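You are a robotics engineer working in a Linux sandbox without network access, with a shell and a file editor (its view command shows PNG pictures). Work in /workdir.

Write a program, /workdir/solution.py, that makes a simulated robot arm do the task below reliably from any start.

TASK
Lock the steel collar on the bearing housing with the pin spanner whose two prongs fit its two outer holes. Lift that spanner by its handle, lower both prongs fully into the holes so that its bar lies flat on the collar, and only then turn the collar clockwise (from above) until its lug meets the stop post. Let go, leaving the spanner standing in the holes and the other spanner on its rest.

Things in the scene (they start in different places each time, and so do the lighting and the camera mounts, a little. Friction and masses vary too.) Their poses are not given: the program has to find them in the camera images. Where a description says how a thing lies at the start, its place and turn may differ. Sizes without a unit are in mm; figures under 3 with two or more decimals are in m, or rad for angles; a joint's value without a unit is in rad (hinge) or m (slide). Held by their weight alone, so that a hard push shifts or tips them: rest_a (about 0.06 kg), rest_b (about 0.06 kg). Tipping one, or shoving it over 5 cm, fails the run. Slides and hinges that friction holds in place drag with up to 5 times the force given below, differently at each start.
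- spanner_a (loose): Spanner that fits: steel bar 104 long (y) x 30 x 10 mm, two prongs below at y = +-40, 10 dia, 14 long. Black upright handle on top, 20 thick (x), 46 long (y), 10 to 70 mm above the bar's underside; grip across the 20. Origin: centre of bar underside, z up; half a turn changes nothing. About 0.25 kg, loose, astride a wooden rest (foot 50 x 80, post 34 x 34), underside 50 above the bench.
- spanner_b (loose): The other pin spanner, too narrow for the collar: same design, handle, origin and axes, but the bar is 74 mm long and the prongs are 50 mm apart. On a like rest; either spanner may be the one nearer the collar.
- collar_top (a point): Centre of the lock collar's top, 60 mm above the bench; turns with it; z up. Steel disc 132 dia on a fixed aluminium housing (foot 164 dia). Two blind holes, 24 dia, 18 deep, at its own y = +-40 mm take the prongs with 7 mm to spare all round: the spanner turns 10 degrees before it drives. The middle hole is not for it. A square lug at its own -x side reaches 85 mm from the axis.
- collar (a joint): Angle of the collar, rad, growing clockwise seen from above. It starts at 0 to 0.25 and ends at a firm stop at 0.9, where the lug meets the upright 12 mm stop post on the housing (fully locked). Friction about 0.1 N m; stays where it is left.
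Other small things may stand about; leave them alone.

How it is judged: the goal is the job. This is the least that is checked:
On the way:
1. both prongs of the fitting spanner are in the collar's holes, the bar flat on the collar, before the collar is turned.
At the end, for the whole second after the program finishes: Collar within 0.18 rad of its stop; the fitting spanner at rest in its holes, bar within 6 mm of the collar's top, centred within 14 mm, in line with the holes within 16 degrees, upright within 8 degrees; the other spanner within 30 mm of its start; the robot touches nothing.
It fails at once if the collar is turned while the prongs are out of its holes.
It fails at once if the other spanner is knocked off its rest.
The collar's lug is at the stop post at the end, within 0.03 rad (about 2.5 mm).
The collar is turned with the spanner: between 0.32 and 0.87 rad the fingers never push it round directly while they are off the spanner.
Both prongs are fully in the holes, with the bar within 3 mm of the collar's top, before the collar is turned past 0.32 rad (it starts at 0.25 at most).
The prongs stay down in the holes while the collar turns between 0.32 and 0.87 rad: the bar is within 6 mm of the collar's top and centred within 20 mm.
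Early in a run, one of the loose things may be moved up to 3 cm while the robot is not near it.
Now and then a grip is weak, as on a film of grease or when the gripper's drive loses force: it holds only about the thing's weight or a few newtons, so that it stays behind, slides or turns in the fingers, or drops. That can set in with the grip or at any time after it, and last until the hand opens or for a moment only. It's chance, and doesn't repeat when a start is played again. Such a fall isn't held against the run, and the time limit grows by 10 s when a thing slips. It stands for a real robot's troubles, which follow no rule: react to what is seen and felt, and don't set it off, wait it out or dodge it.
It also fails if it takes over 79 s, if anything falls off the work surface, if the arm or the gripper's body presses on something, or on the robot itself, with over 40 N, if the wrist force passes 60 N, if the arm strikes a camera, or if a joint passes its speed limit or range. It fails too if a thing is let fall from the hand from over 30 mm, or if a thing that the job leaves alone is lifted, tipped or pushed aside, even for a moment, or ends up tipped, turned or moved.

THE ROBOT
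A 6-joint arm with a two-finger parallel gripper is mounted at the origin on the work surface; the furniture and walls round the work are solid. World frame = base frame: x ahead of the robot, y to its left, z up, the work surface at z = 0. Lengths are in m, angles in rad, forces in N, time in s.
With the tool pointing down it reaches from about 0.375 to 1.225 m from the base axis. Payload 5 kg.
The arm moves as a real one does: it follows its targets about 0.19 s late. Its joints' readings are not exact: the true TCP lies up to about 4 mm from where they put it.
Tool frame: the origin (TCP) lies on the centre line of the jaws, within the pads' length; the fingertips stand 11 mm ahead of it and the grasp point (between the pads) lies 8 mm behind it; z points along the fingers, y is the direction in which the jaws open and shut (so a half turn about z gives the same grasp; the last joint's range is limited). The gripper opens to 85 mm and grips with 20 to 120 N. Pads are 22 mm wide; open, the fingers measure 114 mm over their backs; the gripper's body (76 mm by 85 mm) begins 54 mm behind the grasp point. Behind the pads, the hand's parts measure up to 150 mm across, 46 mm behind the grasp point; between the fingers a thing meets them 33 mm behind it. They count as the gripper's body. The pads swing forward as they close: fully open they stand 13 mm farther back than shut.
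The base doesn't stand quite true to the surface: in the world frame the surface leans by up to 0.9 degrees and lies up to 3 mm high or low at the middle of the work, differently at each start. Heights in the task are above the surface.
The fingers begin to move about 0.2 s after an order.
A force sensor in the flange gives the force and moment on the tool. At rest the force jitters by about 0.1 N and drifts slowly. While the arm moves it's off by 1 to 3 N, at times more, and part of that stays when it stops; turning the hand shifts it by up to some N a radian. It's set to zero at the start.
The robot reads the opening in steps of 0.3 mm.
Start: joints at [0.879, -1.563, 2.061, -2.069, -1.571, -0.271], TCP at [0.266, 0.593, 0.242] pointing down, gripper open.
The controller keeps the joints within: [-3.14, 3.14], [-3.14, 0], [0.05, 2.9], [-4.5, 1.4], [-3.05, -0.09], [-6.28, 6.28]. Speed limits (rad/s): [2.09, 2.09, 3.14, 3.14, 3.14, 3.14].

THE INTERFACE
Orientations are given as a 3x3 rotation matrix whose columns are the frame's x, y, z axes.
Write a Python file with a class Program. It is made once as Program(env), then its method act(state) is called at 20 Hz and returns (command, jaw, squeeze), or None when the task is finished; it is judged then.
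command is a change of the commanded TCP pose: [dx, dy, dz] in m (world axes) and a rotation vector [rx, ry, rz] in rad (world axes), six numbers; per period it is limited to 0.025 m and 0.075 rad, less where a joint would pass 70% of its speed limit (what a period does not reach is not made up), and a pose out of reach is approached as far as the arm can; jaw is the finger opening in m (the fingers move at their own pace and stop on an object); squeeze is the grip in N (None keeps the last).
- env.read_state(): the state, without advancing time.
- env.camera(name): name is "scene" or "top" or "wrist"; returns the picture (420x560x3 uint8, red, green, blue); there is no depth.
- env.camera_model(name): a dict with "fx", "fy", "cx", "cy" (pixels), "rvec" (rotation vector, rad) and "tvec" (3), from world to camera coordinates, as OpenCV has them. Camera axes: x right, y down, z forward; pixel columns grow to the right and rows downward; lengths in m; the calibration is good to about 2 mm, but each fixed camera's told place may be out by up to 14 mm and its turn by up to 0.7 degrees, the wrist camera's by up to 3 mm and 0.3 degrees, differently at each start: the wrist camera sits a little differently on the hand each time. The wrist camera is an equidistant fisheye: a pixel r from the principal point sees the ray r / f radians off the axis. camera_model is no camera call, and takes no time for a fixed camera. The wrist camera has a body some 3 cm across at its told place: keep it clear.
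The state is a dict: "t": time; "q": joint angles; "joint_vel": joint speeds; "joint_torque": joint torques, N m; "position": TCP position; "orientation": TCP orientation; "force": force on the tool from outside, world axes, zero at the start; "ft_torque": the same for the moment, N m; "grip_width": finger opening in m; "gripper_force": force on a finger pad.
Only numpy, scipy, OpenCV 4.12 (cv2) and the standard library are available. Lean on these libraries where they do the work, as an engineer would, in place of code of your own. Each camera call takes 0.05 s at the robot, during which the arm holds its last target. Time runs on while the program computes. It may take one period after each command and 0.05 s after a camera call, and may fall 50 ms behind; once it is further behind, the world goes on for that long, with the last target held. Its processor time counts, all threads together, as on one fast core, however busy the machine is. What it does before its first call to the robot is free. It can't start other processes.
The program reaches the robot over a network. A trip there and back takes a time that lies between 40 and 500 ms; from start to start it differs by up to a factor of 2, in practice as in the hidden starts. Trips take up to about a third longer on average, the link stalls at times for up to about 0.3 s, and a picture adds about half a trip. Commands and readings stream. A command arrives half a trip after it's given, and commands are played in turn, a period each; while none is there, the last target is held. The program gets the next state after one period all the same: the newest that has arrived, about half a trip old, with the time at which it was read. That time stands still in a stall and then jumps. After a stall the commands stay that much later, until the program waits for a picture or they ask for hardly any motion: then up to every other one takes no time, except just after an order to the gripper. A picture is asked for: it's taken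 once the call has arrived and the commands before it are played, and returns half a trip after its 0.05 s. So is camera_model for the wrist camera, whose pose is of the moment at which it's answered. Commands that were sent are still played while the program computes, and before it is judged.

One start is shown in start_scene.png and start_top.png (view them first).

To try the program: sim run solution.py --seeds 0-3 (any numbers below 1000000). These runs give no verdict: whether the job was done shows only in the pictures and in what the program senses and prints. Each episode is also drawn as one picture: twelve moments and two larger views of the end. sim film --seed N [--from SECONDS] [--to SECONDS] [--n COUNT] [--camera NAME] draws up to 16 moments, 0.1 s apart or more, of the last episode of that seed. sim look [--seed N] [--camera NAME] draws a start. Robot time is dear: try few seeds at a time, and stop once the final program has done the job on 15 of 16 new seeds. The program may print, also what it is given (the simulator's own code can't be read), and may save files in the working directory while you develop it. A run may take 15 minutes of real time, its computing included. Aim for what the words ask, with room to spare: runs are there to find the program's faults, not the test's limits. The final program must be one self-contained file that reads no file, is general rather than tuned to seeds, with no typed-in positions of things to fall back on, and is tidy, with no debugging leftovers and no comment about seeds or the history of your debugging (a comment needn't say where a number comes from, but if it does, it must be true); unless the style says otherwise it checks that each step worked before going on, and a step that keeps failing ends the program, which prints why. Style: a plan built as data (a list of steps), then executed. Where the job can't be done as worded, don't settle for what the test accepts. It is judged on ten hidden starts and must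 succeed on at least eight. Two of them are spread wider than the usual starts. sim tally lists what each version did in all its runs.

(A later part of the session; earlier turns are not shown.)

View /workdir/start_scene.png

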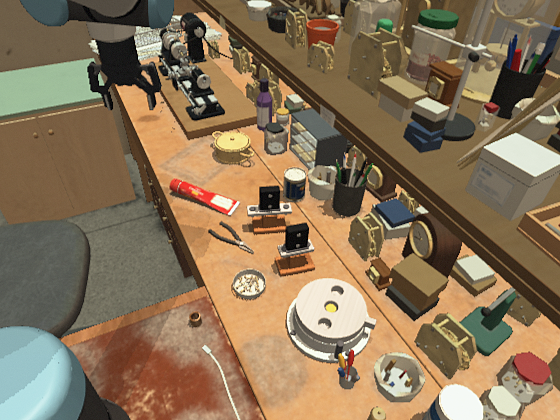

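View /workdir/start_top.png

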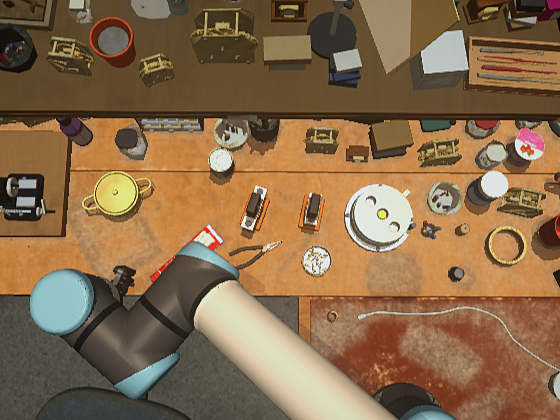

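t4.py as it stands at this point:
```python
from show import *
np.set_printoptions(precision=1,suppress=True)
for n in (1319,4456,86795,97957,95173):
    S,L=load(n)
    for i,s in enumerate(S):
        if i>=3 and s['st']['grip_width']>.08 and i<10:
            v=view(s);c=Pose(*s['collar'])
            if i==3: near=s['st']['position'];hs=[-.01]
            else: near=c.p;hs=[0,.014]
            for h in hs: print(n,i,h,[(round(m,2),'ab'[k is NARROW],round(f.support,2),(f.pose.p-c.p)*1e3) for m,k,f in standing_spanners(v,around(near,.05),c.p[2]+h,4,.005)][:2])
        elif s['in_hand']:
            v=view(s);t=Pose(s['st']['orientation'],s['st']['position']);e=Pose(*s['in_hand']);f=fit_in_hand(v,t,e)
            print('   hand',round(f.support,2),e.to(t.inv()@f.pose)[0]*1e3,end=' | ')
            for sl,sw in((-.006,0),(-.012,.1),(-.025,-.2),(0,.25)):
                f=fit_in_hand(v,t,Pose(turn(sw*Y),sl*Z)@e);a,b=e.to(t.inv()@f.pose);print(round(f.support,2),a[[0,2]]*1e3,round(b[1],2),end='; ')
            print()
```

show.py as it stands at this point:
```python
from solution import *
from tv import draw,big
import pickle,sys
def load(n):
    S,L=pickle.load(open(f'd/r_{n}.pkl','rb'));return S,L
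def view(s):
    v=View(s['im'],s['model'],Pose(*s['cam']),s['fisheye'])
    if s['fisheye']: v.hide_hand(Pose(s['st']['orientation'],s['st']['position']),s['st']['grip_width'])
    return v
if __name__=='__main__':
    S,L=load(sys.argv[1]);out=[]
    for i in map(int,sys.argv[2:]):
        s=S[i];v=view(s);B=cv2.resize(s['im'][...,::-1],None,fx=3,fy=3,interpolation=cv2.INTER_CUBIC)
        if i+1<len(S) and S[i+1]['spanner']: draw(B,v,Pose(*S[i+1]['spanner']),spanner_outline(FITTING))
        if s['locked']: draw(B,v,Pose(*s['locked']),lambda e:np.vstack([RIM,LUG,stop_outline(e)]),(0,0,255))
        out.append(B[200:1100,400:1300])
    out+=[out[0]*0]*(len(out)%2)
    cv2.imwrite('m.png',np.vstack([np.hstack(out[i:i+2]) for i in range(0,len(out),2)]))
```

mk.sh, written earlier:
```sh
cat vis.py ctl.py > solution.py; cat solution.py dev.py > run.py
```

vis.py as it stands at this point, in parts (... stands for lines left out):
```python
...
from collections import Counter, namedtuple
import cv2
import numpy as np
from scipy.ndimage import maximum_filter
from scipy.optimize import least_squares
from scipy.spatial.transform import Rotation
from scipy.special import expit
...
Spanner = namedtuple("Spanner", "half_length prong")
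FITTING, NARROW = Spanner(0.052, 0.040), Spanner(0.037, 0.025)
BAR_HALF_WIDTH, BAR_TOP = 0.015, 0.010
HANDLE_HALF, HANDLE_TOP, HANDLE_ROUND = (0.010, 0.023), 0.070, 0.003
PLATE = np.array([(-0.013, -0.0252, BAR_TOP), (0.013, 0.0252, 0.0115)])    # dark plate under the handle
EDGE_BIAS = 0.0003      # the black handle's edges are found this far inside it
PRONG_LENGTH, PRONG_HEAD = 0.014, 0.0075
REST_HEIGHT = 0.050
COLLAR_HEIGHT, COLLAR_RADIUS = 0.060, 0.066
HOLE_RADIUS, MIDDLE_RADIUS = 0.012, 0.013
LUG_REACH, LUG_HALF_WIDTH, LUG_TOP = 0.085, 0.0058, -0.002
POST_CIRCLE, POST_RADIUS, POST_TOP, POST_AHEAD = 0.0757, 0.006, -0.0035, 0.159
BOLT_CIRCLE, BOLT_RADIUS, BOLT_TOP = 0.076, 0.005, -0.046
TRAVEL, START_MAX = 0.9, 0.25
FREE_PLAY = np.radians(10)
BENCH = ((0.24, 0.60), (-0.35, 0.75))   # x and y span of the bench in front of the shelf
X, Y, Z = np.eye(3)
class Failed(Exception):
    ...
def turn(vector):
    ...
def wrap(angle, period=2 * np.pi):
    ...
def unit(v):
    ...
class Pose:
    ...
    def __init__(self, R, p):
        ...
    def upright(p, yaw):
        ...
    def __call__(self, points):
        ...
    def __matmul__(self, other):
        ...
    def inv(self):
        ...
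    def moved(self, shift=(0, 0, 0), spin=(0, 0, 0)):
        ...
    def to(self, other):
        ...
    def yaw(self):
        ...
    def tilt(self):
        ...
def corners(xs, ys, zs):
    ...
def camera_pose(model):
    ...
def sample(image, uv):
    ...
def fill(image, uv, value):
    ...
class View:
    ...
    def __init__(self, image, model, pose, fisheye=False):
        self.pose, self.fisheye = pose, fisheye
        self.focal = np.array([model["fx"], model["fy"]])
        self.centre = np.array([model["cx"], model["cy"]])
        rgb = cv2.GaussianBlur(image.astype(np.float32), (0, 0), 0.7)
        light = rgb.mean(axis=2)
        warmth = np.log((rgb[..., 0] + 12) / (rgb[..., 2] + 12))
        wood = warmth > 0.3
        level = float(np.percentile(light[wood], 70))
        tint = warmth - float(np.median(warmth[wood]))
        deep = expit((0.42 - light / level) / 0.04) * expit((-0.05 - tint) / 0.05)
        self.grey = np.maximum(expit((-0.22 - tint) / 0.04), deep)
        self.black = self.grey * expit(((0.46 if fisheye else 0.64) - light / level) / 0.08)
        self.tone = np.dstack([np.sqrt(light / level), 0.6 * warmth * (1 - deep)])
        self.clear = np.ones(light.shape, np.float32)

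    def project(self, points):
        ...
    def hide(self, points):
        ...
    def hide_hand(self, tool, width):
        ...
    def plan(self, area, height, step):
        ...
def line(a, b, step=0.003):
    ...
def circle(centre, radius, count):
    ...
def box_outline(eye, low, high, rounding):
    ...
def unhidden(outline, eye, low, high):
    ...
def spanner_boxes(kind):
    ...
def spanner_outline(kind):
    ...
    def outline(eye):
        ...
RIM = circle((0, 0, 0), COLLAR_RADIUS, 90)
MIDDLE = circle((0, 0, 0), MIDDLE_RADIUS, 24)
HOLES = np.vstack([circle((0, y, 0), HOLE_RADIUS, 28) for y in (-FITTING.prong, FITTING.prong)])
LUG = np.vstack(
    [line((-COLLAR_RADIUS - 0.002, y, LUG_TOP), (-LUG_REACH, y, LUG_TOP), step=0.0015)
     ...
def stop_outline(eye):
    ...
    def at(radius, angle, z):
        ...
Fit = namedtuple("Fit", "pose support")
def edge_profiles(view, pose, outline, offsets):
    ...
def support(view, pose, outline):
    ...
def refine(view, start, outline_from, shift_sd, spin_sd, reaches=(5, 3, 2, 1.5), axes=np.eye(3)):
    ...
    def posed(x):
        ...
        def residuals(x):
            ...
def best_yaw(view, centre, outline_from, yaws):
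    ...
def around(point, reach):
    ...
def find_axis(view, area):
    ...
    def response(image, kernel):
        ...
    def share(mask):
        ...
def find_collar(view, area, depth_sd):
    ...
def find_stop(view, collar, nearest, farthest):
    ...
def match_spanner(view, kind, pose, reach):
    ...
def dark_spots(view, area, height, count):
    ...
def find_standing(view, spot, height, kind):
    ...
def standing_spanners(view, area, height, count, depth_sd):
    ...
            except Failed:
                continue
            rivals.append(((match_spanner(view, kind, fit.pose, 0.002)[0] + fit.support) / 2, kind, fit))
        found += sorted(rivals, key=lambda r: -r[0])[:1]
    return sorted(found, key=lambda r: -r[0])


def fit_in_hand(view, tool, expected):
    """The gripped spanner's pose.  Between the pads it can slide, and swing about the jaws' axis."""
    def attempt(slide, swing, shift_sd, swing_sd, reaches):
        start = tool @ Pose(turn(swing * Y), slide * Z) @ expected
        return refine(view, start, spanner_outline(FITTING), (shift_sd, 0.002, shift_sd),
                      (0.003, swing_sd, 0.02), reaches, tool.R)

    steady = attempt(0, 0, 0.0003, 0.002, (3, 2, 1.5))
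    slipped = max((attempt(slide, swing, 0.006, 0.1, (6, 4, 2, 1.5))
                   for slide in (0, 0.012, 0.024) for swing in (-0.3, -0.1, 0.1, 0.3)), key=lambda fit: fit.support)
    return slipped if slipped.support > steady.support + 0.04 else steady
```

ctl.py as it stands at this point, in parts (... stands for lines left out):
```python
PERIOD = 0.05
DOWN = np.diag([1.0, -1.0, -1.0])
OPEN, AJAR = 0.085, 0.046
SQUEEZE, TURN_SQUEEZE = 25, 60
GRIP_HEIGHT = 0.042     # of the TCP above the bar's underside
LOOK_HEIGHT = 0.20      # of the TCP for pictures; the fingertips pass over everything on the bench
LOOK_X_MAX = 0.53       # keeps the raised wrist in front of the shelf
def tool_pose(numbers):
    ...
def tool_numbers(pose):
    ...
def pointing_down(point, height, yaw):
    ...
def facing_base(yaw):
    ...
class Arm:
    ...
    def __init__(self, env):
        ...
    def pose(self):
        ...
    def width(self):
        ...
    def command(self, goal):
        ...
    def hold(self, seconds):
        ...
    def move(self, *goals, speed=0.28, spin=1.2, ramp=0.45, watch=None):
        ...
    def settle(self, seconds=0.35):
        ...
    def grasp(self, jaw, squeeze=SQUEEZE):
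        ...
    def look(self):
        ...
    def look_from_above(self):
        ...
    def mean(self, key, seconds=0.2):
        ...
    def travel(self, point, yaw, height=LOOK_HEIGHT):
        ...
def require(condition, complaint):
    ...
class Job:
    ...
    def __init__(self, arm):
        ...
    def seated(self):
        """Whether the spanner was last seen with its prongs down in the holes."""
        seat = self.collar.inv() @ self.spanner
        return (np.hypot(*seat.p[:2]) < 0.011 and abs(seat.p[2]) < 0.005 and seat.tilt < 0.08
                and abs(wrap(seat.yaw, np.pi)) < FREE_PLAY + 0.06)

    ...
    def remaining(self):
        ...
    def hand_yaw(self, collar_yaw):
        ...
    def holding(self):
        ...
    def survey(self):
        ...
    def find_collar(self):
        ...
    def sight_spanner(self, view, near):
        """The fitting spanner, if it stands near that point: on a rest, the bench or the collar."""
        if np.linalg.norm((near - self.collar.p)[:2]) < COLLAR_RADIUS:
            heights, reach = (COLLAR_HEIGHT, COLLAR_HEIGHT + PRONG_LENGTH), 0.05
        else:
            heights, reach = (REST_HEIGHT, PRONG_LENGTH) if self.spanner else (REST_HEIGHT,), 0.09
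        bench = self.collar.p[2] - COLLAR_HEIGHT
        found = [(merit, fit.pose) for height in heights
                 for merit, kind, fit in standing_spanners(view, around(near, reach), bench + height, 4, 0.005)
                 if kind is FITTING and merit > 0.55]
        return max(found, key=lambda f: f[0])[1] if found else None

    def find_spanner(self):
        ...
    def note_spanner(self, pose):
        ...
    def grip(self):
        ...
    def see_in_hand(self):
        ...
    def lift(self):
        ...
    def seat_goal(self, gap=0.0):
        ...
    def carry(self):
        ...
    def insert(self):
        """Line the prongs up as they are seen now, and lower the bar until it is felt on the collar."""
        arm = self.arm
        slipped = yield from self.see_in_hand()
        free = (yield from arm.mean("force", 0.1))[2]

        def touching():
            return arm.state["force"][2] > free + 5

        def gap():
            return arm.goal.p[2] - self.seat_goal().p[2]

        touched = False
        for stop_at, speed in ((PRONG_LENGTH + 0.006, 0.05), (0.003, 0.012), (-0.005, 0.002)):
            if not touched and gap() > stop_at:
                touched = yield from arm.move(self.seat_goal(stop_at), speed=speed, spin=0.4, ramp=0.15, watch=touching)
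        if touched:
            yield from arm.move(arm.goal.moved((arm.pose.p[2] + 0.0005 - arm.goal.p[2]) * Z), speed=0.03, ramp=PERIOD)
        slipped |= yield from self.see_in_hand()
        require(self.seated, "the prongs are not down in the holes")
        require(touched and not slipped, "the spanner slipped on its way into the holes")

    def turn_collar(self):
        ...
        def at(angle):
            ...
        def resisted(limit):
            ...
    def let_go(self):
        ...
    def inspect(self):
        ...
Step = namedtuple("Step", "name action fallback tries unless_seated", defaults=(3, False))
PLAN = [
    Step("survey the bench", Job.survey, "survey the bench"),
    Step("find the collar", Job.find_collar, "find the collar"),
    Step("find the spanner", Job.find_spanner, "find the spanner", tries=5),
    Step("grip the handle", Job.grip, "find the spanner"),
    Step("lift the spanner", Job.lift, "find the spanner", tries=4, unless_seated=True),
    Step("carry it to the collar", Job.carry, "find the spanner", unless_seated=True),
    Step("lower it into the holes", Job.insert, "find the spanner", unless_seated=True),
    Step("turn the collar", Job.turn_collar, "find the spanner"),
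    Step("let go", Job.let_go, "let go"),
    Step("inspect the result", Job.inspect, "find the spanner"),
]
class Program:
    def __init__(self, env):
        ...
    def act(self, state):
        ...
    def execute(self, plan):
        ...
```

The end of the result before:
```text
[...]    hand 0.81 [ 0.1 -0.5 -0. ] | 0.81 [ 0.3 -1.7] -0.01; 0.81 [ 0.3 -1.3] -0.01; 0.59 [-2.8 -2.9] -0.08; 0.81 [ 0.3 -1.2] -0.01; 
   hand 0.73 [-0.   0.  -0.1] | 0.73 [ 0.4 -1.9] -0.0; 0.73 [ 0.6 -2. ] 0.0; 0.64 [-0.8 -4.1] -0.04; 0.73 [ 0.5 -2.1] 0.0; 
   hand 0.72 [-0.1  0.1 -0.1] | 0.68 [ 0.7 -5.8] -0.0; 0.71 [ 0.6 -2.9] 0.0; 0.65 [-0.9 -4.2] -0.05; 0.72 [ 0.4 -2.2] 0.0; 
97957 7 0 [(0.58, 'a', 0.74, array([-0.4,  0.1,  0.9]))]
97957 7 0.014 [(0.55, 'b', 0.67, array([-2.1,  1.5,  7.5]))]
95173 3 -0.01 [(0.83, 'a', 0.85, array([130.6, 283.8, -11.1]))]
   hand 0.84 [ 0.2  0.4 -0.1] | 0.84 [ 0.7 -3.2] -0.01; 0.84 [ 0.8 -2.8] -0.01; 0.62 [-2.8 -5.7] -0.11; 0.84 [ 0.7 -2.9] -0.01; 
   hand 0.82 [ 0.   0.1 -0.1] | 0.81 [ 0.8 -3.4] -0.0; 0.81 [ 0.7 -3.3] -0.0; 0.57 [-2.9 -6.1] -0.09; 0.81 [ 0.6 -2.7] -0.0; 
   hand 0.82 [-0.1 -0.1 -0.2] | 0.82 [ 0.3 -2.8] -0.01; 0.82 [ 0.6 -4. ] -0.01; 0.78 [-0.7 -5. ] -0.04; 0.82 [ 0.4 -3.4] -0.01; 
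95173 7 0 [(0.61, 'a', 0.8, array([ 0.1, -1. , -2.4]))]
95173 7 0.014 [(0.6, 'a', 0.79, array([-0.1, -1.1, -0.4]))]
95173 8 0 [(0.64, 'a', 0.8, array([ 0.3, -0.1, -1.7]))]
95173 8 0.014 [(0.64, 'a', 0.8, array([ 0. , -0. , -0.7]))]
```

```bash
cd /workdir; python3 - <<'E'
s=open('vis.py').read()
def rep(a,b):
    global s
    assert a in s,a
    s=s.replace(a,b)
rep("expit(((0.46 if fisheye else 0.64) - light / level) / 0.08)","expit(((0.55 if fisheye else 0.64) - light / level) / 0.09)")
s=s[:s.index("def fit_in_hand")]+'''def most_supported(fits):
    return max(fits, key=lambda fit: fit.support)


def fit_in_hand(view, tool, expected):
    """The gripped spanner's pose.  Between the pads it can slide, and swing about the jaws' axis."""
    outline = spanner_outline(FITTING)

    def attempt(pose, ahead, down, swing):
        start = tool @ Pose(turn(swing * Y), (ahead, 0, down)) @ tool.inv() @ pose
        return refine(view, start, outline, (0.006, 0.002, 0.006), (0.003, 0.1, 0.02), (6, 4, 2, 1.5), tool.R)

    steady = refine(view, tool @ expected, outline, (0.0003, 0.002, 0.0003), (0.003, 0.002, 0.02), (3, 2, 1.5), tool.R)
    slipped = most_supported(attempt(steady.pose, 0, down, swing)
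                             for down in (0, 0.012, 0.024) for swing in (-0.3, -0.1, 0.1, 0.3))
    if slipped.support < steady.support + 0.04 and steady.support > 0.55:
        return steady
    return most_supported([slipped] + [attempt(slipped.pose, ahead, down, 0)
                                       for ahead in (-0.005, 0, 0.005) for down in (-0.005, 0.006)])
'''
open('vis.py','w').write(s)
s=open('ctl.py').read()
rep("if kind is FITTING and merit > 0.55]","if kind is FITTING and fit.support > 0.52 and merit > 0.42]")
rep("abs(seat.p[2]) < 0.005","abs(seat.p[2]) < 0.0065")
rep("(0.003, 0.012), (-0.005, 0.002)","(0.003, 0.012), (-0.008, 0.002)")
open('ctl.py','w').write(s)
E
sh mk.sh; python3 t4.py | cut -c1-150; sim run run.py --seeds 6-11
```

```text
1319 3 -0.01 [(0.65, 'a', 0.8, array([ 44.9, 266.6, -10.7])), (0.54, 'b', 0.66, array([ 31.4, 273.6,  -8.8]))]
   hand 0.77 [ 0.  -0.1 -0.1] | 0.77 [ 0.4 -1.1] 0.0; 0.77 [ 0.3 -1.2] -0.0; 0.77 [ 0.3 -1.1] -0.0; 0.77 [ 0.4 -1. ] 0.0; 
   hand 0.7 [-0.1  0.2 -0.1] | 0.72 [-0.6 -1.5] -0.04; 0.71 [-0.6 -1.7] -0.04; 0.72 [-0.7 -0.7] -0.03; 0.71 [-0.5 -0.9] -0.03; 
   hand 0.69 [ 0.  -0.  -0.1] | 0.7 [ 0.1 -3.3] -0.04; 0.7 [ 0.3 -3.3] -0.03; 0.7 [ 0.1 -3.3] -0.04; 0.7 [ 0.7 -2.4] -0.01; 
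1319 7 0 [(0.49, 'a', 0.67, array([-1.2, -0.1,  2.2]))]
1319 7 0.014 [(0.49, 'a', 0.67, array([-1.8,  0. ,  5.3]))]
4456 3 -0.01 [(0.83, 'a', 0.84, array([ 60.3, 240.5, -10.7])), (0.39, 'b', 0.46, array([129.9, 277.8, -21.3]))]
   hand 0.83 [-0.   0.2 -0.2] | 0.83 [ 0.9 -4.2] -0.02; 0.83 [ 0.9 -3.8] -0.01; 0.83 [ 0.9 -4.4] -0.02; 0.83 [ 1.  -3.7] 0.0; 
   hand 0.76 [-0.1 -0.1 -0.1] | 0.76 [-1.8  1.1] -0.06; 0.77 [-2.1  1.6] -0.07; 0.76 [-1.7  0.1] -0.07; 0.77 [-2.   1.6] -0.07; 
   hand 0.75 [-0.1  0.1 -0.1] | 0.77 [-1.9  1.5] -0.06; 0.77 [-1.6 -0.5] -0.08; 0.77 [-2.   1.2] -0.08; 0.76 [-1.6  0.2] -0.06; 
4456 7 0 [(0.61, 'a', 0.75, array([-0.5,  0.4, -0.7]))]
4456 7 0.014 [(0.6, 'a', 0.74, array([-1. ,  0.7,  2.1]))]
86795 3 -0.01 [(0.82, 'a', 0.82, array([ -8.8, 245.3, -11.1]))]
   hand 0.79 [ 0.   1.  -0.1] | 0.79 [-0.5 -3.1] -0.06; 0.79 [-0.4 -3.2] -0.06; 0.79 [-0.3 -3.1] -0.05; 0.79 [-0.5 -2.9] -0.06; 
   hand 0.6 [-0.1  0.1 -0.1] | 0.6 [-0.6 -1.8] -0.04; 0.6 [-0.5 -2.4] -0.05; 0.59 [ 0.3 -4.5] -0.04; 0.6 [ 0.4 -3.4] -0.02; 
   hand 0.59 [-0.1  0.1 -0.1] | 0.59 [-0.6 -1.5] -0.04; 0.59 [-0.7 -2.2] -0.05; 0.59 [-0.6 -2. ] -0.04; 0.59 [-0.6 -1.8] -0.04; 
86795 7 0 [(0.5, 'a', 0.62, array([-0.5, -0.5, -1.1]))]
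86795 7 0.014 [(0.49, 'b', 0.59, array([-1.3, -0.2,  1.7]))]
86795 8 0 [(0.5, 'a', 0.63, array([-0.4, -1. , -1.9]))]
86795 8 0.014 [(0.51, 'a', 0.62, array([-0.9, -0.8,  0.8]))]
86795 9 0 [(0.5, 'a', 0.63, array([-0.4, -1. , -1.8]))]
86795 9 0.014 [(0.51, 'a', 0.62, array([-0.8, -0.8,  0.6]))]
97957 3 -0.01 [(0.78, 'a', 0.82, array([  2.1, 162.3, -11.8]))]
   hand 0.81 [ 0.1 -0.5 -0. ] | 0.81 [ 0.3 -1.1] -0.01; 0.81 [ 0.2 -1.4] -0.01; 0.81 [ 0.2 -0.9] -0.01; 0.81 [ 0.4 -1.3] -0.0; 
   hand 0.73 [-0.   0.  -0.1] | 0.73 [ 0.3 -1.4] -0.0; 0.73 [ 0.6 -2. ] 0.01; 0.73 [ 0.6 -3. ] -0.0; 0.73 [ 0.6 -2. ] 0.01; 
   hand 0.72 [-0.1  0.1 -0.1] | 0.68 [ 0.7 -5.8] -0.0; 0.71 [ 0.6 -2.6] 0.01; 0.71 [ 0.5 -2.9] -0.0; 0.72 [ 0.5 -2. ] 0.01; 
97957 7 0 [(0.59, 'a', 0.74, array([-0.4,  0.1,  0.9]))]
97957 7 0.014 [(0.51, 'b', 0.59, array([-4.3,  2.9,  8.1]))]
95173 3 -0.01 [(0.83, 'a', 0.85, array([130.6, 283.8, -11.1]))]
   hand 0.84 [ 0.2  0.4 -0.1] | 0.84 [ 0.7 -3.4] -0.02; 0.84 [ 0.8 -3.6] -0.01; 0.84 [ 0.6 -3.8] -0.03; 0.84 [ 0.7 -2.9] -0.01; 
   hand 0.82 [ 0.   0.1 -0.1] | 0.81 [ 0.8 -3.5] -0.0; 0.81 [ 0.7 -3.1] -0.0; 0.81 [ 0.8 -3.5] -0.0; 0.81 [ 0.6 -2.7] -0.0; 
   hand 0.82 [-0.1 -0.1 -0.2] | 0.82 [ 0.3 -4.1] -0.03; 0.82 [ 0.  -3.1] -0.02; 0.82 [ 0.6 -4.4] -0.02; 0.82 [ 0.5 -3.2] -0.0; 
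95173 7 0 [(0.62, 'a', 0.8, array([ 0.1, -1. , -2.4]))]
95173 7 0.014 [(0.61, 'a', 0.79, array([-0.1, -1.1, -0.4]))]
95173 8 0 [(0.64, 'a', 0.8, array([ 0.2, -0.1, -1.8]))]
95173 8 0.014 [(0.59, 'b', 0.72, array([ 0. , -0.1, -0.9]))]
seed 6: ran (33.26 s, 1.62 s of it while the program computed)
  peaks (forces smoothed over 0.04 s; joint_speed as a share of its limit): {'wrist_N': 17.23, 'joint_speed': 0.42}
  printed:
          ss [(0.84, 'a', 0.89), (0.83, 'b', 0.88), (0.53, 'b', 0.62), (0.51, 'b', 0.6), (0.42, 'a', 0.51)]
      0.1 survey the bench 
      0.2 find the collar [0.4535 0.0286 0.0639] yaw 1.92 rem 0.868
          ss [(0.84, 'a', 0.86)]
      6.7 find the spanner seat [ 197.0883 -128.3088   -9.7147] yaw -0.642 tilt 0.001 world [0.5076 0.2575 0.0542]
      8.9 grip the handle 
          inhand 0.84 [ 0.0002 -0.      0.0001] [ 0.0005 -0.0002  0.0018]
      11.8 lift the spanner 
      13.4 carry it to the collar 
          inhand 0.79 [ 0.0001 -0.0001  0.    ] [ 0.0004 -0.0001  0.0027]
          inhand 0.78 [ 0. -0.  0.] [ 0.0005 -0.      0.0013]
      15.3 lower it into the holes seat [0.0668 0.1511 1.2996] yaw -0.001 tilt 0.000 world [0.4534 0.0286 0.0652]
      20.9 turn the collar felt True maxT 1.38
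      28.3 let go 
          ss [(0.64, 'a', 0.8)]
          ss [(0.53, 'b', 0.61)]
      30.1 inspect the result seat [-0.3231 -0.4526  0.9064] yaw -0.129 tilt 0.006 world [0.4536 0.0284 0.0649]
    Done: the lug is 0.001 rad from the post, the spanner stands in the holes.
    log /workdir/d/r_63070.pkl
seed 7: ran (37.37 s, 1.76 s of it while the program computed)
  peaks (forces smoothed over 0.04 s; joint_speed as a share of its limit): {'wrist_N': 19.34, 'joint_speed': 0.4}
  printed:
          ss [(0.88, 'a', 0.9), (0.86, 'b', 0.9), (0.57, 'b', 0.67), (0.53, 'b', 0.65), (0.46, 'a', 0.56)]
      0.2 survey the bench 
      0.2 find the collar [0.4505 0.0496 0.0594] yaw 1.81 rem 0.855
          ss [(0.78, 'a', 0.82), (0.56, 'b', 0.58)]
      7.4 find the spanner seat [ 291.0106 -131.4587   -6.7129] yaw 0.044 tilt 0.002 world [0.5079 0.3637 0.0527]
      10.1 grip the handle 
          inhand 0.8 [0.0004 0.0004 0.0001] [ 0.001  -0.0004 -0.0019]
      13.4 lift the spanner 
      15.2 carry it to the collar 
          inhand 0.72 [0.     0.0001 0.    ] [ 0.0008 -0.0002 -0.0003]
          inhand 0.71 [0.0001 0.     0.    ] [ 0.0008 -0.0002 -0.0036]
      18.0 lower it into the holes seat [0.1577 0.2517 0.3675] yaw 0.004 tilt 0.001 world [0.4503 0.0497 0.0597]
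      24.7 turn the collar felt True maxT 1.50
      32.0 let go 
          ss [(0.54, 'a', 0.72)]
          ss [(0.46, 'b', 0.55)]
      34.0 inspect the result seat [-0.5752 -1.0771 -2.0562] yaw -0.137 tilt 0.003 world [0.4508 0.049  0.0586]
    Done: the lug is 0.002 rad from the post, the spanner stands in the holes.
    log /workdir/d/r_68123.pkl
seed 8: ran (37.69 s, 1.85 s of it while the program computed)
  peaks (forces smoothed over 0.04 s; joint_speed as a share of its limit): {'wrist_N': 17.57, 'joint_speed': 0.45}
  printed:
          ss [(0.88, 'a', 0.91), (0.86, 'b', 0.91), (0.53, 'b', 0.63), (0.49, 'a', 0.56), (0.49, 'a', 0.56)]
      0.2 survey the bench 
      0.3 find the collar [0.435  0.0316 0.0629] yaw 2.16 rem 0.872
          ss [(0.85, 'a', 0.86), (0.84, 'b', 0.84)]
      7.5 find the spanner seat [ 156.8794 -167.9861  -13.3762] yaw -0.713 tilt 0.001 world [0.4875 0.2554 0.0495]
      9.8 grip the handle 
          inhand 0.85 [ 0.0003 -0.0012  0.    ] [ 0.     -0.0002  0.0047]
      13.0 lift the spanner 
      14.7 carry it to the collar 
          inhand 0.75 [ 0.0001 -0.     -0.    ] [0.0002 0.     0.0019]
          inhand 0.76 [ 0.0001 -0.     -0.0001] [0.0003 0.0001 0.0015]
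      17.1 lower it into the holes seat [ 0.1149  0.2022 -1.6506] yaw -0.002 tilt 0.000 world [0.4348 0.0316 0.0612]
      24.8 turn the collar felt True maxT 1.58
      32.2 let go 
          ss [(0.63, 'a', 0.79), (0.29, 'a', 0.33)]
          ss [(0.54, 'a', 0.62), (0.3, 'a', 0.35)]
      34.2 inspect the result seat [-1.1949 -0.5693 -0.1346] yaw -0.126 tilt 0.002 world [0.4348 0.0316 0.0616]
    Done: the lug is 0.003 rad from the post, the spanner stands in the holes.
    log /workdir/d/r_85539.pkl
seed 9: ran (34.51 s, 1.85 s of it while the program computed)
  peaks (forces smoothed over 0.04 s; joint_speed as a share of its limit): {'wrist_N': 18.98, 'joint_speed': 0.4}
  printed:
          ss [(0.86, 'b', 0.9), (0.85, 'a', 0.89), (0.55, 'b', 0.66), (0.5, 'a', 0.56), (0.49, 'a', 0.56)]
      0.2 survey the bench 
      0.3 find the collar [0.4879 0.0414 0.0602] yaw 1.99 rem 0.698
          ss [(0.65, 'a', 0.81), (0.27, 'a', 0.35)]
      7.5 find the spanner seat [164.857  -22.1554  -8.3896] yaw 0.059 tilt 0.002 world [0.4407 0.2009 0.0519]
      9.6 grip the handle 
          inhand 0.78 [-0.0002  0.0003 -0.    ] [ 0.      0.0002 -0.0007]
      12.8 lift the spanner 
      14.5 carry it to the collar 
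          inhand 0.71 [-0.     -0.0001 -0.    ] [0.0004 0.0001 0.0014]
          inhand 0.7 [ 0. -0. -0.] [0.0005 0.0001 0.0003]
      16.1 lower it into the holes seat [0.177  0.2262 2.3449] yaw -0.000 tilt 0.001 world [0.4876 0.0415 0.0626]
      21.8 turn the collar felt True maxT 1.55
      29.0 let go 
          ss [(0.51, 'a', 0.72), (0.51, 'a', 0.72)]
          ss [(0.5, 'a', 0.72), (0.41, 'a', 0.52)]
      31.0 inspect the result seat [-0.1294 -0.3935  1.0555] yaw -0.142 tilt 0.007 world [0.4874 0.0413 0.063 ]
    Done: the lug is 0.005 rad from the post, the spanner stands in the holes.
    log /workdir/d/r_3883.pkl
seed 10: ran (35.0 s, 1.82 s of it while the program computed)
  peaks (forces smoothed over 0.04 s; joint_speed as a share of its limit): {'wrist_N': 20.46, 'joint_speed': 0.38}
  printed:
          ss [(0.87, 'a', 0.89), (0.85, 'b', 0.88), (0.53, 'b', 0.6), (0.52, 'b', 0.65), (0.51, 'b', 0.58)]
      0.2 survey the bench 
      0.2 find the collar [0.4705 0.0755 0.0592] yaw 1.60 rem 0.688
          ss [(0.82, 'a', 0.83), (0.78, 'b', 0.81), (0.42, 'b', 0.37), (0.41, 'b', 0.43)]
      7.4 find the spanner seat [217.2777 -62.7744  -9.7583] yaw -0.169 tilt 0.001 world [0.5261 0.2947 0.0495]
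      9.8 grip the handle 
          inhand 0.81 [ 0.0002 -0.      0.0001] [ 0.0004 -0.0002 -0.0004]
      13.1 lift the spanner 
      14.9 carry it to the collar 
          inhand 0.74 [ 0.0006 -0.0002  0.0002] [ 0.0001 -0.0005 -0.0007]
          inhand 0.77 [ 0.0002 -0.      0.0001] [ 0.0001 -0.0002  0.    ]
      17.3 lower it into the holes seat [0.02   0.3755 3.4436] yaw -0.000 tilt 0.000 world [0.4702 0.0755 0.0627]
      22.4 turn the collar felt True maxT 1.39
      29.5 let go 
          ss [(0.61, 'a', 0.75)]
          ss [(0.5, 'b', 0.56)]
      31.5 inspect the result seat [-0.3467 -1.551   0.4134] yaw -0.140 tilt 0.004 world [0.4709 0.075  0.06  ]
    Done: the lug is 0.006 rad from the post, the spanner stands in the holes.
    log /workdir/d/r_83679.pkl
seed 11: ran (34.87 s, 1.72 s of it while the program computed)
  peaks (forces smoothed over 0.04 s; joint_speed as a share of its limit): {'wrist_N': 12.85, 'joint_speed': 0.53}
  printed:
          ss [(0.88, 'a', 0.9), (0.86, 'b', 0.9), (0.55, 'b', 0.6), (0.53, 'b', 0.68), (0.5, 'a', 0.62)]
      0.2 survey the bench 
      0.2 find the collar [0.4884 0.0394 0.0583] yaw 1.69 rem 0.844
          ss [(0.83, 'a', 0.85), (0.31, 'a', 0.39)]
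      7.1 find the spanner seat [170.5689  -4.9388 -12.2971] yaw -0.748 tilt 0.002 world [0.4733 0.2094 0.046 ]
      9.1 grip the handle 
          inhand 0.84 [ 0.0001 -0.0002 -0.0001] [ 0.0004 -0.     -0.0009]
      12.2 lift the spanner 
      13.8 carry it to the collar 
          inhand 0.76 [ 0.     -0.0001 -0.0001] [0.0007 0.     0.005 ]
          inhand 0.75 [ 0.0001 -0.     -0.    ] [ 0.0007 -0.      0.0005]
      15.5 lower it into the holes seat [ 0.043   0.2866 -0.4855] yaw -0.001 tilt 0.001 world [0.4881 0.0394 0.0578]
      22.3 turn the collar felt True maxT 1.29
      29.7 let go 
          ss [(0.62, 'a', 0.77)]
          ss [(0.5, 'b', 0.55)]
      31.6 inspect the result seat [ 0.1903  0.3092 -1.249 ] yaw -0.111 tilt 0.001 world [0.4885 0.0395 0.0573]
    Done: the lug is -0.013 rad from the post, the spanner stands in the holes.
    log /workdir/d/r_84673.pkl
seed 6 drawn, picture: /workdir/pics/film_13_6.png
seed 7 drawn, picture: /workdir/pics/film_13_7.png
seed 8 drawn, picture: /workdir/pics/film_13_8.png
seed 9 drawn, picture: /workdir/pics/film_13_9.png
seed 10 drawn, picture: /workdir/pics/film_13_10.png
seed 11 drawn, picture: /workdir/pics/film_13_11.png
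6 run
```

```bash
cd /workdir; python3 -c "
from show import *
import glob
for f in glob.glob('d/r_*'):
    S,L=pickle.load(open(f,'rb'));g=np.array([(s['t'],s['grip_width'],s['gripper_force']) for s,_,_ in L]);g=g[g[:,1]<.025]
    print(f,np.percentile(g[:,2],[3,10,50,90]).round(1),(g[:,2]<15).sum(),len(g),np.diff([s['t'] for s,_,_ in L]).max().round(2))
"
sed -i 's/(0.003, 0.012), (-0.008, 0.002)/(0.005, 0.012), (-0.008, 0.002)/' ctl.py; sh mk.sh
cat > inj.py <<'E'
_P2=Program; CURSTEP=[None,0]; DONE=[]
def _tag(st):
    def f(job):
        CURSTEP[:]=[st.name,0]
        yield from st.action(job)
    return st._replace(action=f)
PLAN[:]=[_tag(s) for s in PLAN]
class Program(_P2):
    left=0
    def act(s,st):
        r=_P2.act(s,st); CURSTEP[1]+=1
        if r is None: return r
        if not DONE and CURSTEP[0].startswith(FAULT[0]) and CURSTEP[1]>=FAULT[1]: DONE.append(1); s.left=FAULT[2]; print('INJECT',st['t'])
        if s.left>0 and r[1]<.01:
            s.left-=1; return r[0],FAULT[3],r[2]
        s.left=0
        return r
E
cat > fault.sh <<'E'
# name tick duration jaw seeds
(cat run.py; echo "FAULT=('$1',$2,$3,$4)"; cat inj.py) > f_$1.py; sim run f_$1.py --seeds $5
E
sh fault.sh lift 1 12 0.0215 6; sh fault.sh lower 3 4 0.0215 7;  sh fault.sh turn 35 400 0.030 8; sh fault.sh carry 20 8 0.03 9-11
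```

```text
d/r_83679.pkl [28.6 28.6 31.5 64.7] 1 288 1.37
d/r_86795.pkl [30.2 30.2 30.2 64.4] 0 336 1.12
d/r_95173.pkl [30.5 30.5 30.5 61. ] 2 369 1.21
d/r_84673.pkl [27.2 27.2 28.  64.6] 1 317 1.2
d/r_4456.pkl [30.1 30.2 30.2 64.9] 2 375 1.28
d/r_68123.pkl [30.8 30.8 31.4 64.8] 1 331 1.37
d/r_97957.pkl [30.9 30.9 31.5 64.9] 1 319 1.12
d/r_85539.pkl [30.4 30.4 30.5 65.1] 1 347 1.3
d/r_1319.pkl [39.2 39.2 39.2 63.9] 1 340 1.37
d/r_3883.pkl [28.1 28.1 64.8 65.7] 2 285 1.32
d/r_63070.pkl [27.  27.  28.2 64.4] 2 302 1.08
seed 6: ran (43.01 s, 2.08 s of it while the program computed)
  peaks (forces smoothed over 0.04 s; joint_speed as a share of its limit): {'wrist_N': 14.83, 'joint_speed': 0.42}
  printed:
          ss [(0.84, 'a', 0.89), (0.83, 'b', 0.88), (0.53, 'b', 0.62), (0.51, 'b', 0.6), (0.42, 'a', 0.51)]
      0.1 survey the bench 
      0.2 find the collar [0.4535 0.0285 0.064 ] yaw 1.92 rem 0.869
          ss [(0.84, 'a', 0.86)]
      6.8 find the spanner seat [ 197.0037 -128.418    -9.9437] yaw -0.643 tilt 0.002 world [0.5076 0.2574 0.054 ]
      8.9 grip the handle 
    INJECT 11.5833
          inhand 0.84 [ 0.0002 -0.0001  0.0117] [ 0.0014 -0.0012  0.0011]
      11.9 lift the spanner 
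    14.1 s: could not lift the spanner: the spanner slipped in the fingers
          ss [(0.85, 'a', 0.86)]
          ss [(0.85, 'a', 0.85)]
      14.1 find the spanner seat [ 196.8407 -128.0137   -9.9217] yaw -0.640 tilt 0.002 world [0.5073 0.2571 0.0541]
      17.6 grip the handle 
          inhand 0.84 [0.0003 0.0001 0.0001] [ 0.0001 -0.0003 -0.0005]
      20.6 lift the spanner 
      22.1 carry it to the collar 
          inhand 0.79 [ 0.0001 -0.     -0.    ] [0.0002 0.     0.0025]
          inhand 0.79 [ 0. -0. -0.] [0.0004 0.     0.0006]
      24.1 lower it into the holes seat [0.0711 0.18   1.0653] yaw -0.001 tilt 0.000 world [0.4534 0.0285 0.0651]
      30.7 turn the collar felt True maxT 1.36
      38.0 let go 
          ss [(0.64, 'a', 0.8)]
          ss [(0.64, 'a', 0.8)]
      39.9 inspect the result seat [-0.3977  0.2203  3.0356] yaw -0.119 tilt 0.002 world [0.4529 0.0286 0.0672]
    Done: the lug is 0.002 rad from the post, the spanner stands in the holes.
    log /workdir/d/r_63070.pkl
seed 6 drawn, picture: /workdir/pics/film_14_6.png
1 run
seed 7: ran (38.18 s, 1.44 s of it while the program computed)
  peaks (forces smoothed over 0.04 s; joint_speed as a share of its limit): {'wrist_N': 13.08, 'joint_speed': 0.4}
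  printed:
          ss [(0.88, 'a', 0.9), (0.86, 'b', 0.9), (0.57, 'b', 0.67), (0.53, 'b', 0.65), (0.46, 'a', 0.56)]
      0.2 survey the bench 
      0.2 find the collar [0.4505 0.0497 0.0594] yaw 1.81 rem 0.854
          ss [(0.78, 'a', 0.82), (0.56, 'b', 0.59)]
      7.4 find the spanner seat [ 291.2002 -131.1927   -7.149 ] yaw 0.046 tilt 0.002 world [0.5079 0.3639 0.0522]
      10.0 grip the handle 
          inhand 0.8 [0.0004 0.0006 0.    ] [ 0.001  -0.0003 -0.0026]
      13.4 lift the spanner 
      15.1 carry it to the collar 
    INJECT 18.075
      18.0 lower it into the holes seat [ 291.7112 -130.4591    4.4963] yaw 0.048 tilt 0.001 world [0.5071 0.3642 0.0639]
    19.0 s: could not lower it into the holes: the spanner has left the hand
          ss [(0.61, 'a', 0.77)]
          ss [(0.61, 'a', 0.77)]
      19.0 find the spanner seat [-3.9558  0.1803 -0.3035] yaw -0.009 tilt 0.002 world [0.4513 0.0458 0.0591]
      22.5 grip the handle 
      25.6 turn the collar felt True maxT 1.45
      32.8 let go 
          ss [(0.54, 'a', 0.72)]
          ss [(0.41, 'a', 0.45)]
      34.8 inspect the result seat [ 0.1887 -1.3861 -2.1171] yaw -0.140 tilt 0.003 world [0.4515 0.0496 0.0586]
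    Done: the lug is 0.001 rad from the post, the spanner stands in the holes.
    log /workdir/d/r_68123.pkl
seed 7 drawn, picture: /workdir/pics/film_15_7.png
1 run
seed 8: ran (49.04 s, 2.0 s of it while the program computed)
  peaks (forces smoothed over 0.04 s; joint_speed as a share of its limit): {'wrist_N': 23.0, 'joint_speed': 0.45}
  printed:
          ss [(0.88, 'a', 0.91), (0.86, 'b', 0.91), (0.53, 'b', 0.63), (0.49, 'a', 0.56), (0.49, 'a', 0.56)]
      0.2 survey the bench 
      0.3 find the collar [0.435  0.0316 0.0629] yaw 2.16 rem 0.875
          ss [(0.85, 'a', 0.86), (0.84, 'b', 0.84)]
      7.4 find the spanner seat [ 156.7772 -168.0805  -13.3745] yaw -0.714 tilt 0.002 world [0.4874 0.2553 0.0495]
      9.7 grip the handle 
          inhand 0.85 [ 0.0003 -0.0012  0.    ] [ 0.0001 -0.0001  0.0043]
      12.8 lift the spanner 
      14.5 carry it to the collar 
          inhand 0.75 [ 0.     -0.     -0.0001] [0.0002 0.0001 0.0027]
          inhand 0.76 [ 0.0001 -0.     -0.0001] [0.0003 0.0001 0.002 ]
      17.0 lower it into the holes seat [ 0.1053  0.1814 -1.65  ] yaw -0.002 tilt 0.000 world [0.4348 0.0315 0.0612]
    INJECT 27.425
      25.5 turn the collar felt False maxT 0.51
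      29.2 let go 
          ss [(0.63, 'a', 0.79)]
          ss [(0.62, 'a', 0.78)]
      31.1 inspect the result seat [-0.1912 -0.5501 -1.3171] yaw -0.181 tilt 0.001 world [0.4345 0.0321 0.0615]
    32.8 s: could not inspect the result: the lug is 0.580 rad short of the post
          ss [(0.62, 'a', 0.79)]
          ss [(0.62, 'a', 0.78)]
      32.8 find the spanner seat [-0.0211 -0.5114 -0.9797] yaw -0.180 tilt 0.001 world [0.4345 0.0322 0.0618]
      34.4 grip the handle 
      37.5 turn the collar felt True maxT 1.37
      43.5 let go 
          ss [(0.63, 'a', 0.78), (0.29, 'b', 0.34)]
          ss [(0.51, 'a', 0.57), (0.31, 'a', 0.36)]
      45.5 inspect the result seat [-2.0961 -1.0651 -1.0106] yaw -0.123 tilt 0.002 world [0.434  0.031  0.0618]
    Done: the lug is 0.015 rad from the post, the spanner stands in the holes.
    log /workdir/d/r_85539.pkl
seed 8 drawn, picture: /workdir/pics/film_16_8.png
1 run
seed 9: ran (28.97 s, 2.06 s of it while the program computed)
  peaks (forces smoothed over 0.04 s; joint_speed as a share of its limit): {'wrist_N': 4.27, 'joint_speed': 0.4}
  printed:
          ss [(0.86, 'b', 0.9), (0.85, 'a', 0.89), (0.55, 'b', 0.66), (0.5, 'a', 0.56), (0.49, 'a', 0.56)]
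      0.2 survey the bench 
      0.3 find the collar [0.4879 0.0414 0.0603] yaw 1.99 rem 0.699
          ss [(0.65, 'a', 0.81), (0.28, 'b', 0.34)]
      7.4 find the spanner seat [164.859  -22.3593  -8.6347] yaw 0.058 tilt 0.002 world [0.4408 0.2009 0.0516]
      9.5 grip the handle 
          inhand 0.78 [-0.0002  0.0003 -0.    ] [ 0.0001  0.0002 -0.0004]
      12.7 lift the spanner 
    INJECT 15.5833
      14.4 carry it to the collar 
          inhand 0.34 [ 0.0036  0.0018 -0.0029] [ 0.0012 -0.0435 -0.0089]
      16.1 lower it into the holes seat [165.2379 -22.1698   3.0305] yaw 0.058 tilt 0.003 world [0.4404 0.2012 0.0633]
    17.1 s: could not lower it into the holes: the spanner is not seen in the hand
          ss [(0.41, 'b', 0.5)]
          ss [(0.4, 'b', 0.49)]
      17.1 find the spanner seat [165.2379 -22.1698   3.0305] yaw 0.058 tilt 0.003 world [0.4404 0.2012 0.0633]
    20.9 s: could not find the spanner: the fitting spanner does not stand where it was expected
          ss [(0.41, 'b', 0.5)]
          ss [(0.4, 'b', 0.49)]
      20.9 find the spanner seat [165.2379 -22.1698   3.0305] yaw 0.058 tilt 0.003 world [0.4404 0.2012 0.0633]
    22.5 s: could not find the spanner: the fitting spanner does not stand where it was expected
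          ss [(0.41, 'b', 0.5)]
          ss [(0.4, 'b', 0.49)]
      22.5 find the spanner seat [165.2379 -22.1698   3.0305] yaw 0.058 tilt 0.003 world [0.4404 0.2012 0.0633]
    24.1 s: could not find the spanner: the fitting spanner does not stand where it was expected
          ss [(0.41, 'b', 0.49)]
          ss [(0.4, 'b', 0.49)]
      24.1 find the spanner seat [165.2379 -22.1698   3.0305] yaw 0.058 tilt 0.003 world [0.4404 0.2012 0.0633]
    25.7 s: could not find the spanner: the fitting spanner does not stand where it was expected
          ss [(0.41, 'b', 0.5)]
          ss [(0.4, 'b', 0.49)]
      25.7 find the spanner seat [165.2379 -22.1698   3.0305] yaw 0.058 tilt 0.003 world [0.4404 0.2012 0.0633]
    27.3 s: could not find the spanner: the fitting spanner does not stand where it was expected
    Giving up after 5 tries.
    log /workdir/d/r_3883.pkl
seed 10: ran (39.23 s, 3.18 s of it while the program computed)
  peaks (forces smoothed over 0.04 s; joint_speed as a share of its limit): {'wrist_N': 3.38, 'joint_speed': 0.38}
  printed:
          ss [(0.87, 'a', 0.89), (0.85, 'b', 0.88), (0.53, 'b', 0.6), (0.52, 'b', 0.65), (0.51, 'b', 0.58)]
      0.2 survey the bench 
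      0.2 find the collar [0.4705 0.0754 0.0594] yaw 1.60 rem 0.687
          ss [(0.82, 'a', 0.83), (0.79, 'b', 0.81), (0.42, 'b', 0.37), (0.41, 'b', 0.44)]
      7.4 find the spanner seat [217.275  -62.7221  -9.8863] yaw -0.169 tilt 0.001 world [0.5261 0.2947 0.0495]
      9.8 grip the handle 
          inhand 0.82 [ 0.0002 -0.0001  0.0117] [ 0.0005 -0.0035 -0.0018]
      13.0 lift the spanner 
    15.5 s: could not lift the spanner: the spanner slipped in the fingers
          ss [(0.82, 'a', 0.83), (0.79, 'b', 0.81), (0.43, 'b', 0.38), (0.42, 'b', 0.45)]
          ss [(0.8, 'b', 0.8), (0.7, 'a', 0.58), (0.38, 'b', 0.39)]
      15.5 find the spanner seat [216.7287 -62.6698  -9.7843] yaw -0.168 tilt 0.001 world [0.526  0.2941 0.0496]
      19.3 grip the handle 
          inhand 0.81 [ 0.0002 -0.0001  0.0001] [ 0.0004 -0.0002 -0.0002]
      22.8 lift the spanner 
    INJECT 25.675
      24.5 carry it to the collar 
    26.4 s: could not carry it to the collar: the spanner has left the hand
          ss [(0.82, 'b', 0.81), (0.41, 'b', 0.44)]
          ss [(0.82, 'b', 0.81), (0.41, 'b', 0.37)]
      26.4 find the spanner seat [216.6748 -62.2146   1.875 ] yaw -0.167 tilt 0.001 world [0.5256 0.2941 0.0612]
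    30.4 s: could not find the spanner: the fitting spanner does not stand where it was expected
          ss [(0.82, 'b', 0.81), (0.4, 'b', 0.42)]
          ss [(0.73, 'b', 0.63), (0.41, 'b', 0.37)]
      30.4 find the spanner seat [216.6748 -62.2146   1.875 ] yaw -0.167 tilt 0.001 world [0.5256 0.2941 0.0612]
    32.2 s: could not find the spanner: the fitting spanner does not stand where it was expected
          ss [(0.82, 'b', 0.81), (0.4, 'b', 0.42)]
          ss [(0.73, 'b', 0.63), (0.41, 'b', 0.37)]
      32.2 find the spanner seat [216.6748 -62.2146   1.875 ] yaw -0.167 tilt 0.001 world [0.5256 0.2941 0.0612]
    33.9 s: could not find the spanner: the fitting spanner does not stand where it was expected
          ss [(0.82, 'b', 0.81), (0.4, 'b', 0.42)]
          ss [(0.71, 'b', 0.58), (0.41, 'b', 0.37)]
      33.9 find the spanner seat [216.6748 -62.2146   1.875 ] yaw -0.167 tilt 0.001 world [0.5256 0.2941 0.0612]
    35.7 s: could not find the spanner: the fitting spanner does not stand where it was expected
          ss [(0.82, 'b', 0.81), (0.4, 'b', 0.42)]
          ss [(0.73, 'b', 0.62), (0.41, 'b', 0.36)]
      35.7 find the spanner seat [216.6748 -62.2146   1.875 ] yaw -0.167 tilt 0.001 world [0.5256 0.2941 0.0612]
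    37.5 s: could not find the spanner: the fitting spanner does not stand where it was expected
    Giving up after 5 tries.
    log /workdir/d/r_83679.pkl
seed 11: ran (36.74 s, 2.68 s of it while the program computed)
  peaks (forces smoothed over 0.04 s; joint_speed as a share of its limit): {'wrist_N': 3.77, 'joint_speed': 0.53}
  printed:
          ss [(0.88, 'a', 0.9), (0.86, 'b', 0.9), (0.55, 'b', 0.6), (0.53, 'b', 0.68), (0.5, 'a', 0.62)]
      0.2 survey the bench 
      0.2 find the collar [0.4884 0.0394 0.0583] yaw 1.69 rem 0.844
          ss [(0.84, 'a', 0.85), (0.3, 'a', 0.37)]
      7.0 find the spanner seat [170.5954  -4.9667 -12.2257] yaw -0.748 tilt 0.002 world [0.4732 0.2094 0.0461]
      9.0 grip the handle 
          inhand 0.84 [-0.0003 -0.0001  0.0119] [ 0.0003 -0.011   0.0016]
      12.2 lift the spanner 
    14.6 s: could not lift the spanner: the spanner slipped in the fingers
          ss [(0.83, 'a', 0.85), (0.3, 'a', 0.38)]
          ss [(0.8, 'a', 0.73), (0.77, 'a', 0.69)]
      14.6 find the spanner seat [170.4647  -5.5337 -12.4954] yaw -0.747 tilt 0.002 world [0.4738 0.2094 0.0458]
      18.1 grip the handle 
          inhand 0.84 [ 0.0003 -0.0001 -0.    ] [ 0.0005 -0.0002 -0.0003]
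      21.3 lift the spanner 
    INJECT 24.1
      22.9 carry it to the collar 
          inhand 0.4 [0.0035 0.0017 0.0063] [-0.0001 -0.0279 -0.0011]
      24.6 lower it into the holes seat [170.6425  -4.9159  -0.7923] yaw -0.747 tilt 0.001 world [0.4732 0.2095 0.0575]
    25.5 s: could not lower it into the holes: the spanner is not seen in the hand
          ss [(0.45, 'a', 0.41)]
          ss [(0.48, 'b', 0.48)]
      25.5 find the spanner seat [170.6425  -4.9159  -0.7923] yaw -0.747 tilt 0.001 world [0.4732 0.2095 0.0575]
    29.1 s: could not find the spanner: the fitting spanner does not stand where it was expected
          ss [(0.46, 'a', 0.41)]
          ss [(0.48, 'b', 0.48)]
      29.1 find the spanner seat [170.6425  -4.9159  -0.7923] yaw -0.747 tilt 0.001 world [0.4732 0.2095 0.0575]
    30.6 s: could not find the spanner: the fitting spanner does not stand where it was expected
          ss [(0.45, 'a', 0.41)]
          ss [(0.48, 'b', 0.48)]
      30.6 find the spanner seat [170.6425  -4.9159  -0.7923] yaw -0.747 tilt 0.001 world [0.4732 0.2095 0.0575]
    32.1 s: could not find the spanner: the fitting spanner does not stand where it was expected
          ss [(0.46, 'a', 0.41)]
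          ss [(0.48, 'b', 0.48)]
      32.1 find the spanner seat [170.6425  -4.9159  -0.7923] yaw -0.747 tilt 0.001 world [0.4732 0.2095 0.0575]
    33.6 s: could not find the spanner: the fitting spanner does not stand where it was expected
          ss [(0.46, 'b', 0.45)]
          ss [(0.48, 'b', 0.49)]
      33.6 find the spanner seat [170.6425  -4.9159  -0.7923] yaw -0.747 tilt 0.001 world [0.4732 0.2095 0.0575]
    35.1 s: could not find the spanner: the fitting spanner does not stand where it was expected
    Giving up after 5 tries.
    log /workdir/d/r_84673.pkl
seed 9 drawn, picture: /workdir/pics/film_19_9.png
seed 10 drawn, picture: /workdir/pics/film_19_10.png
seed 11 drawn, picture: /workdir/pics/film_19_11.png
3 run
```

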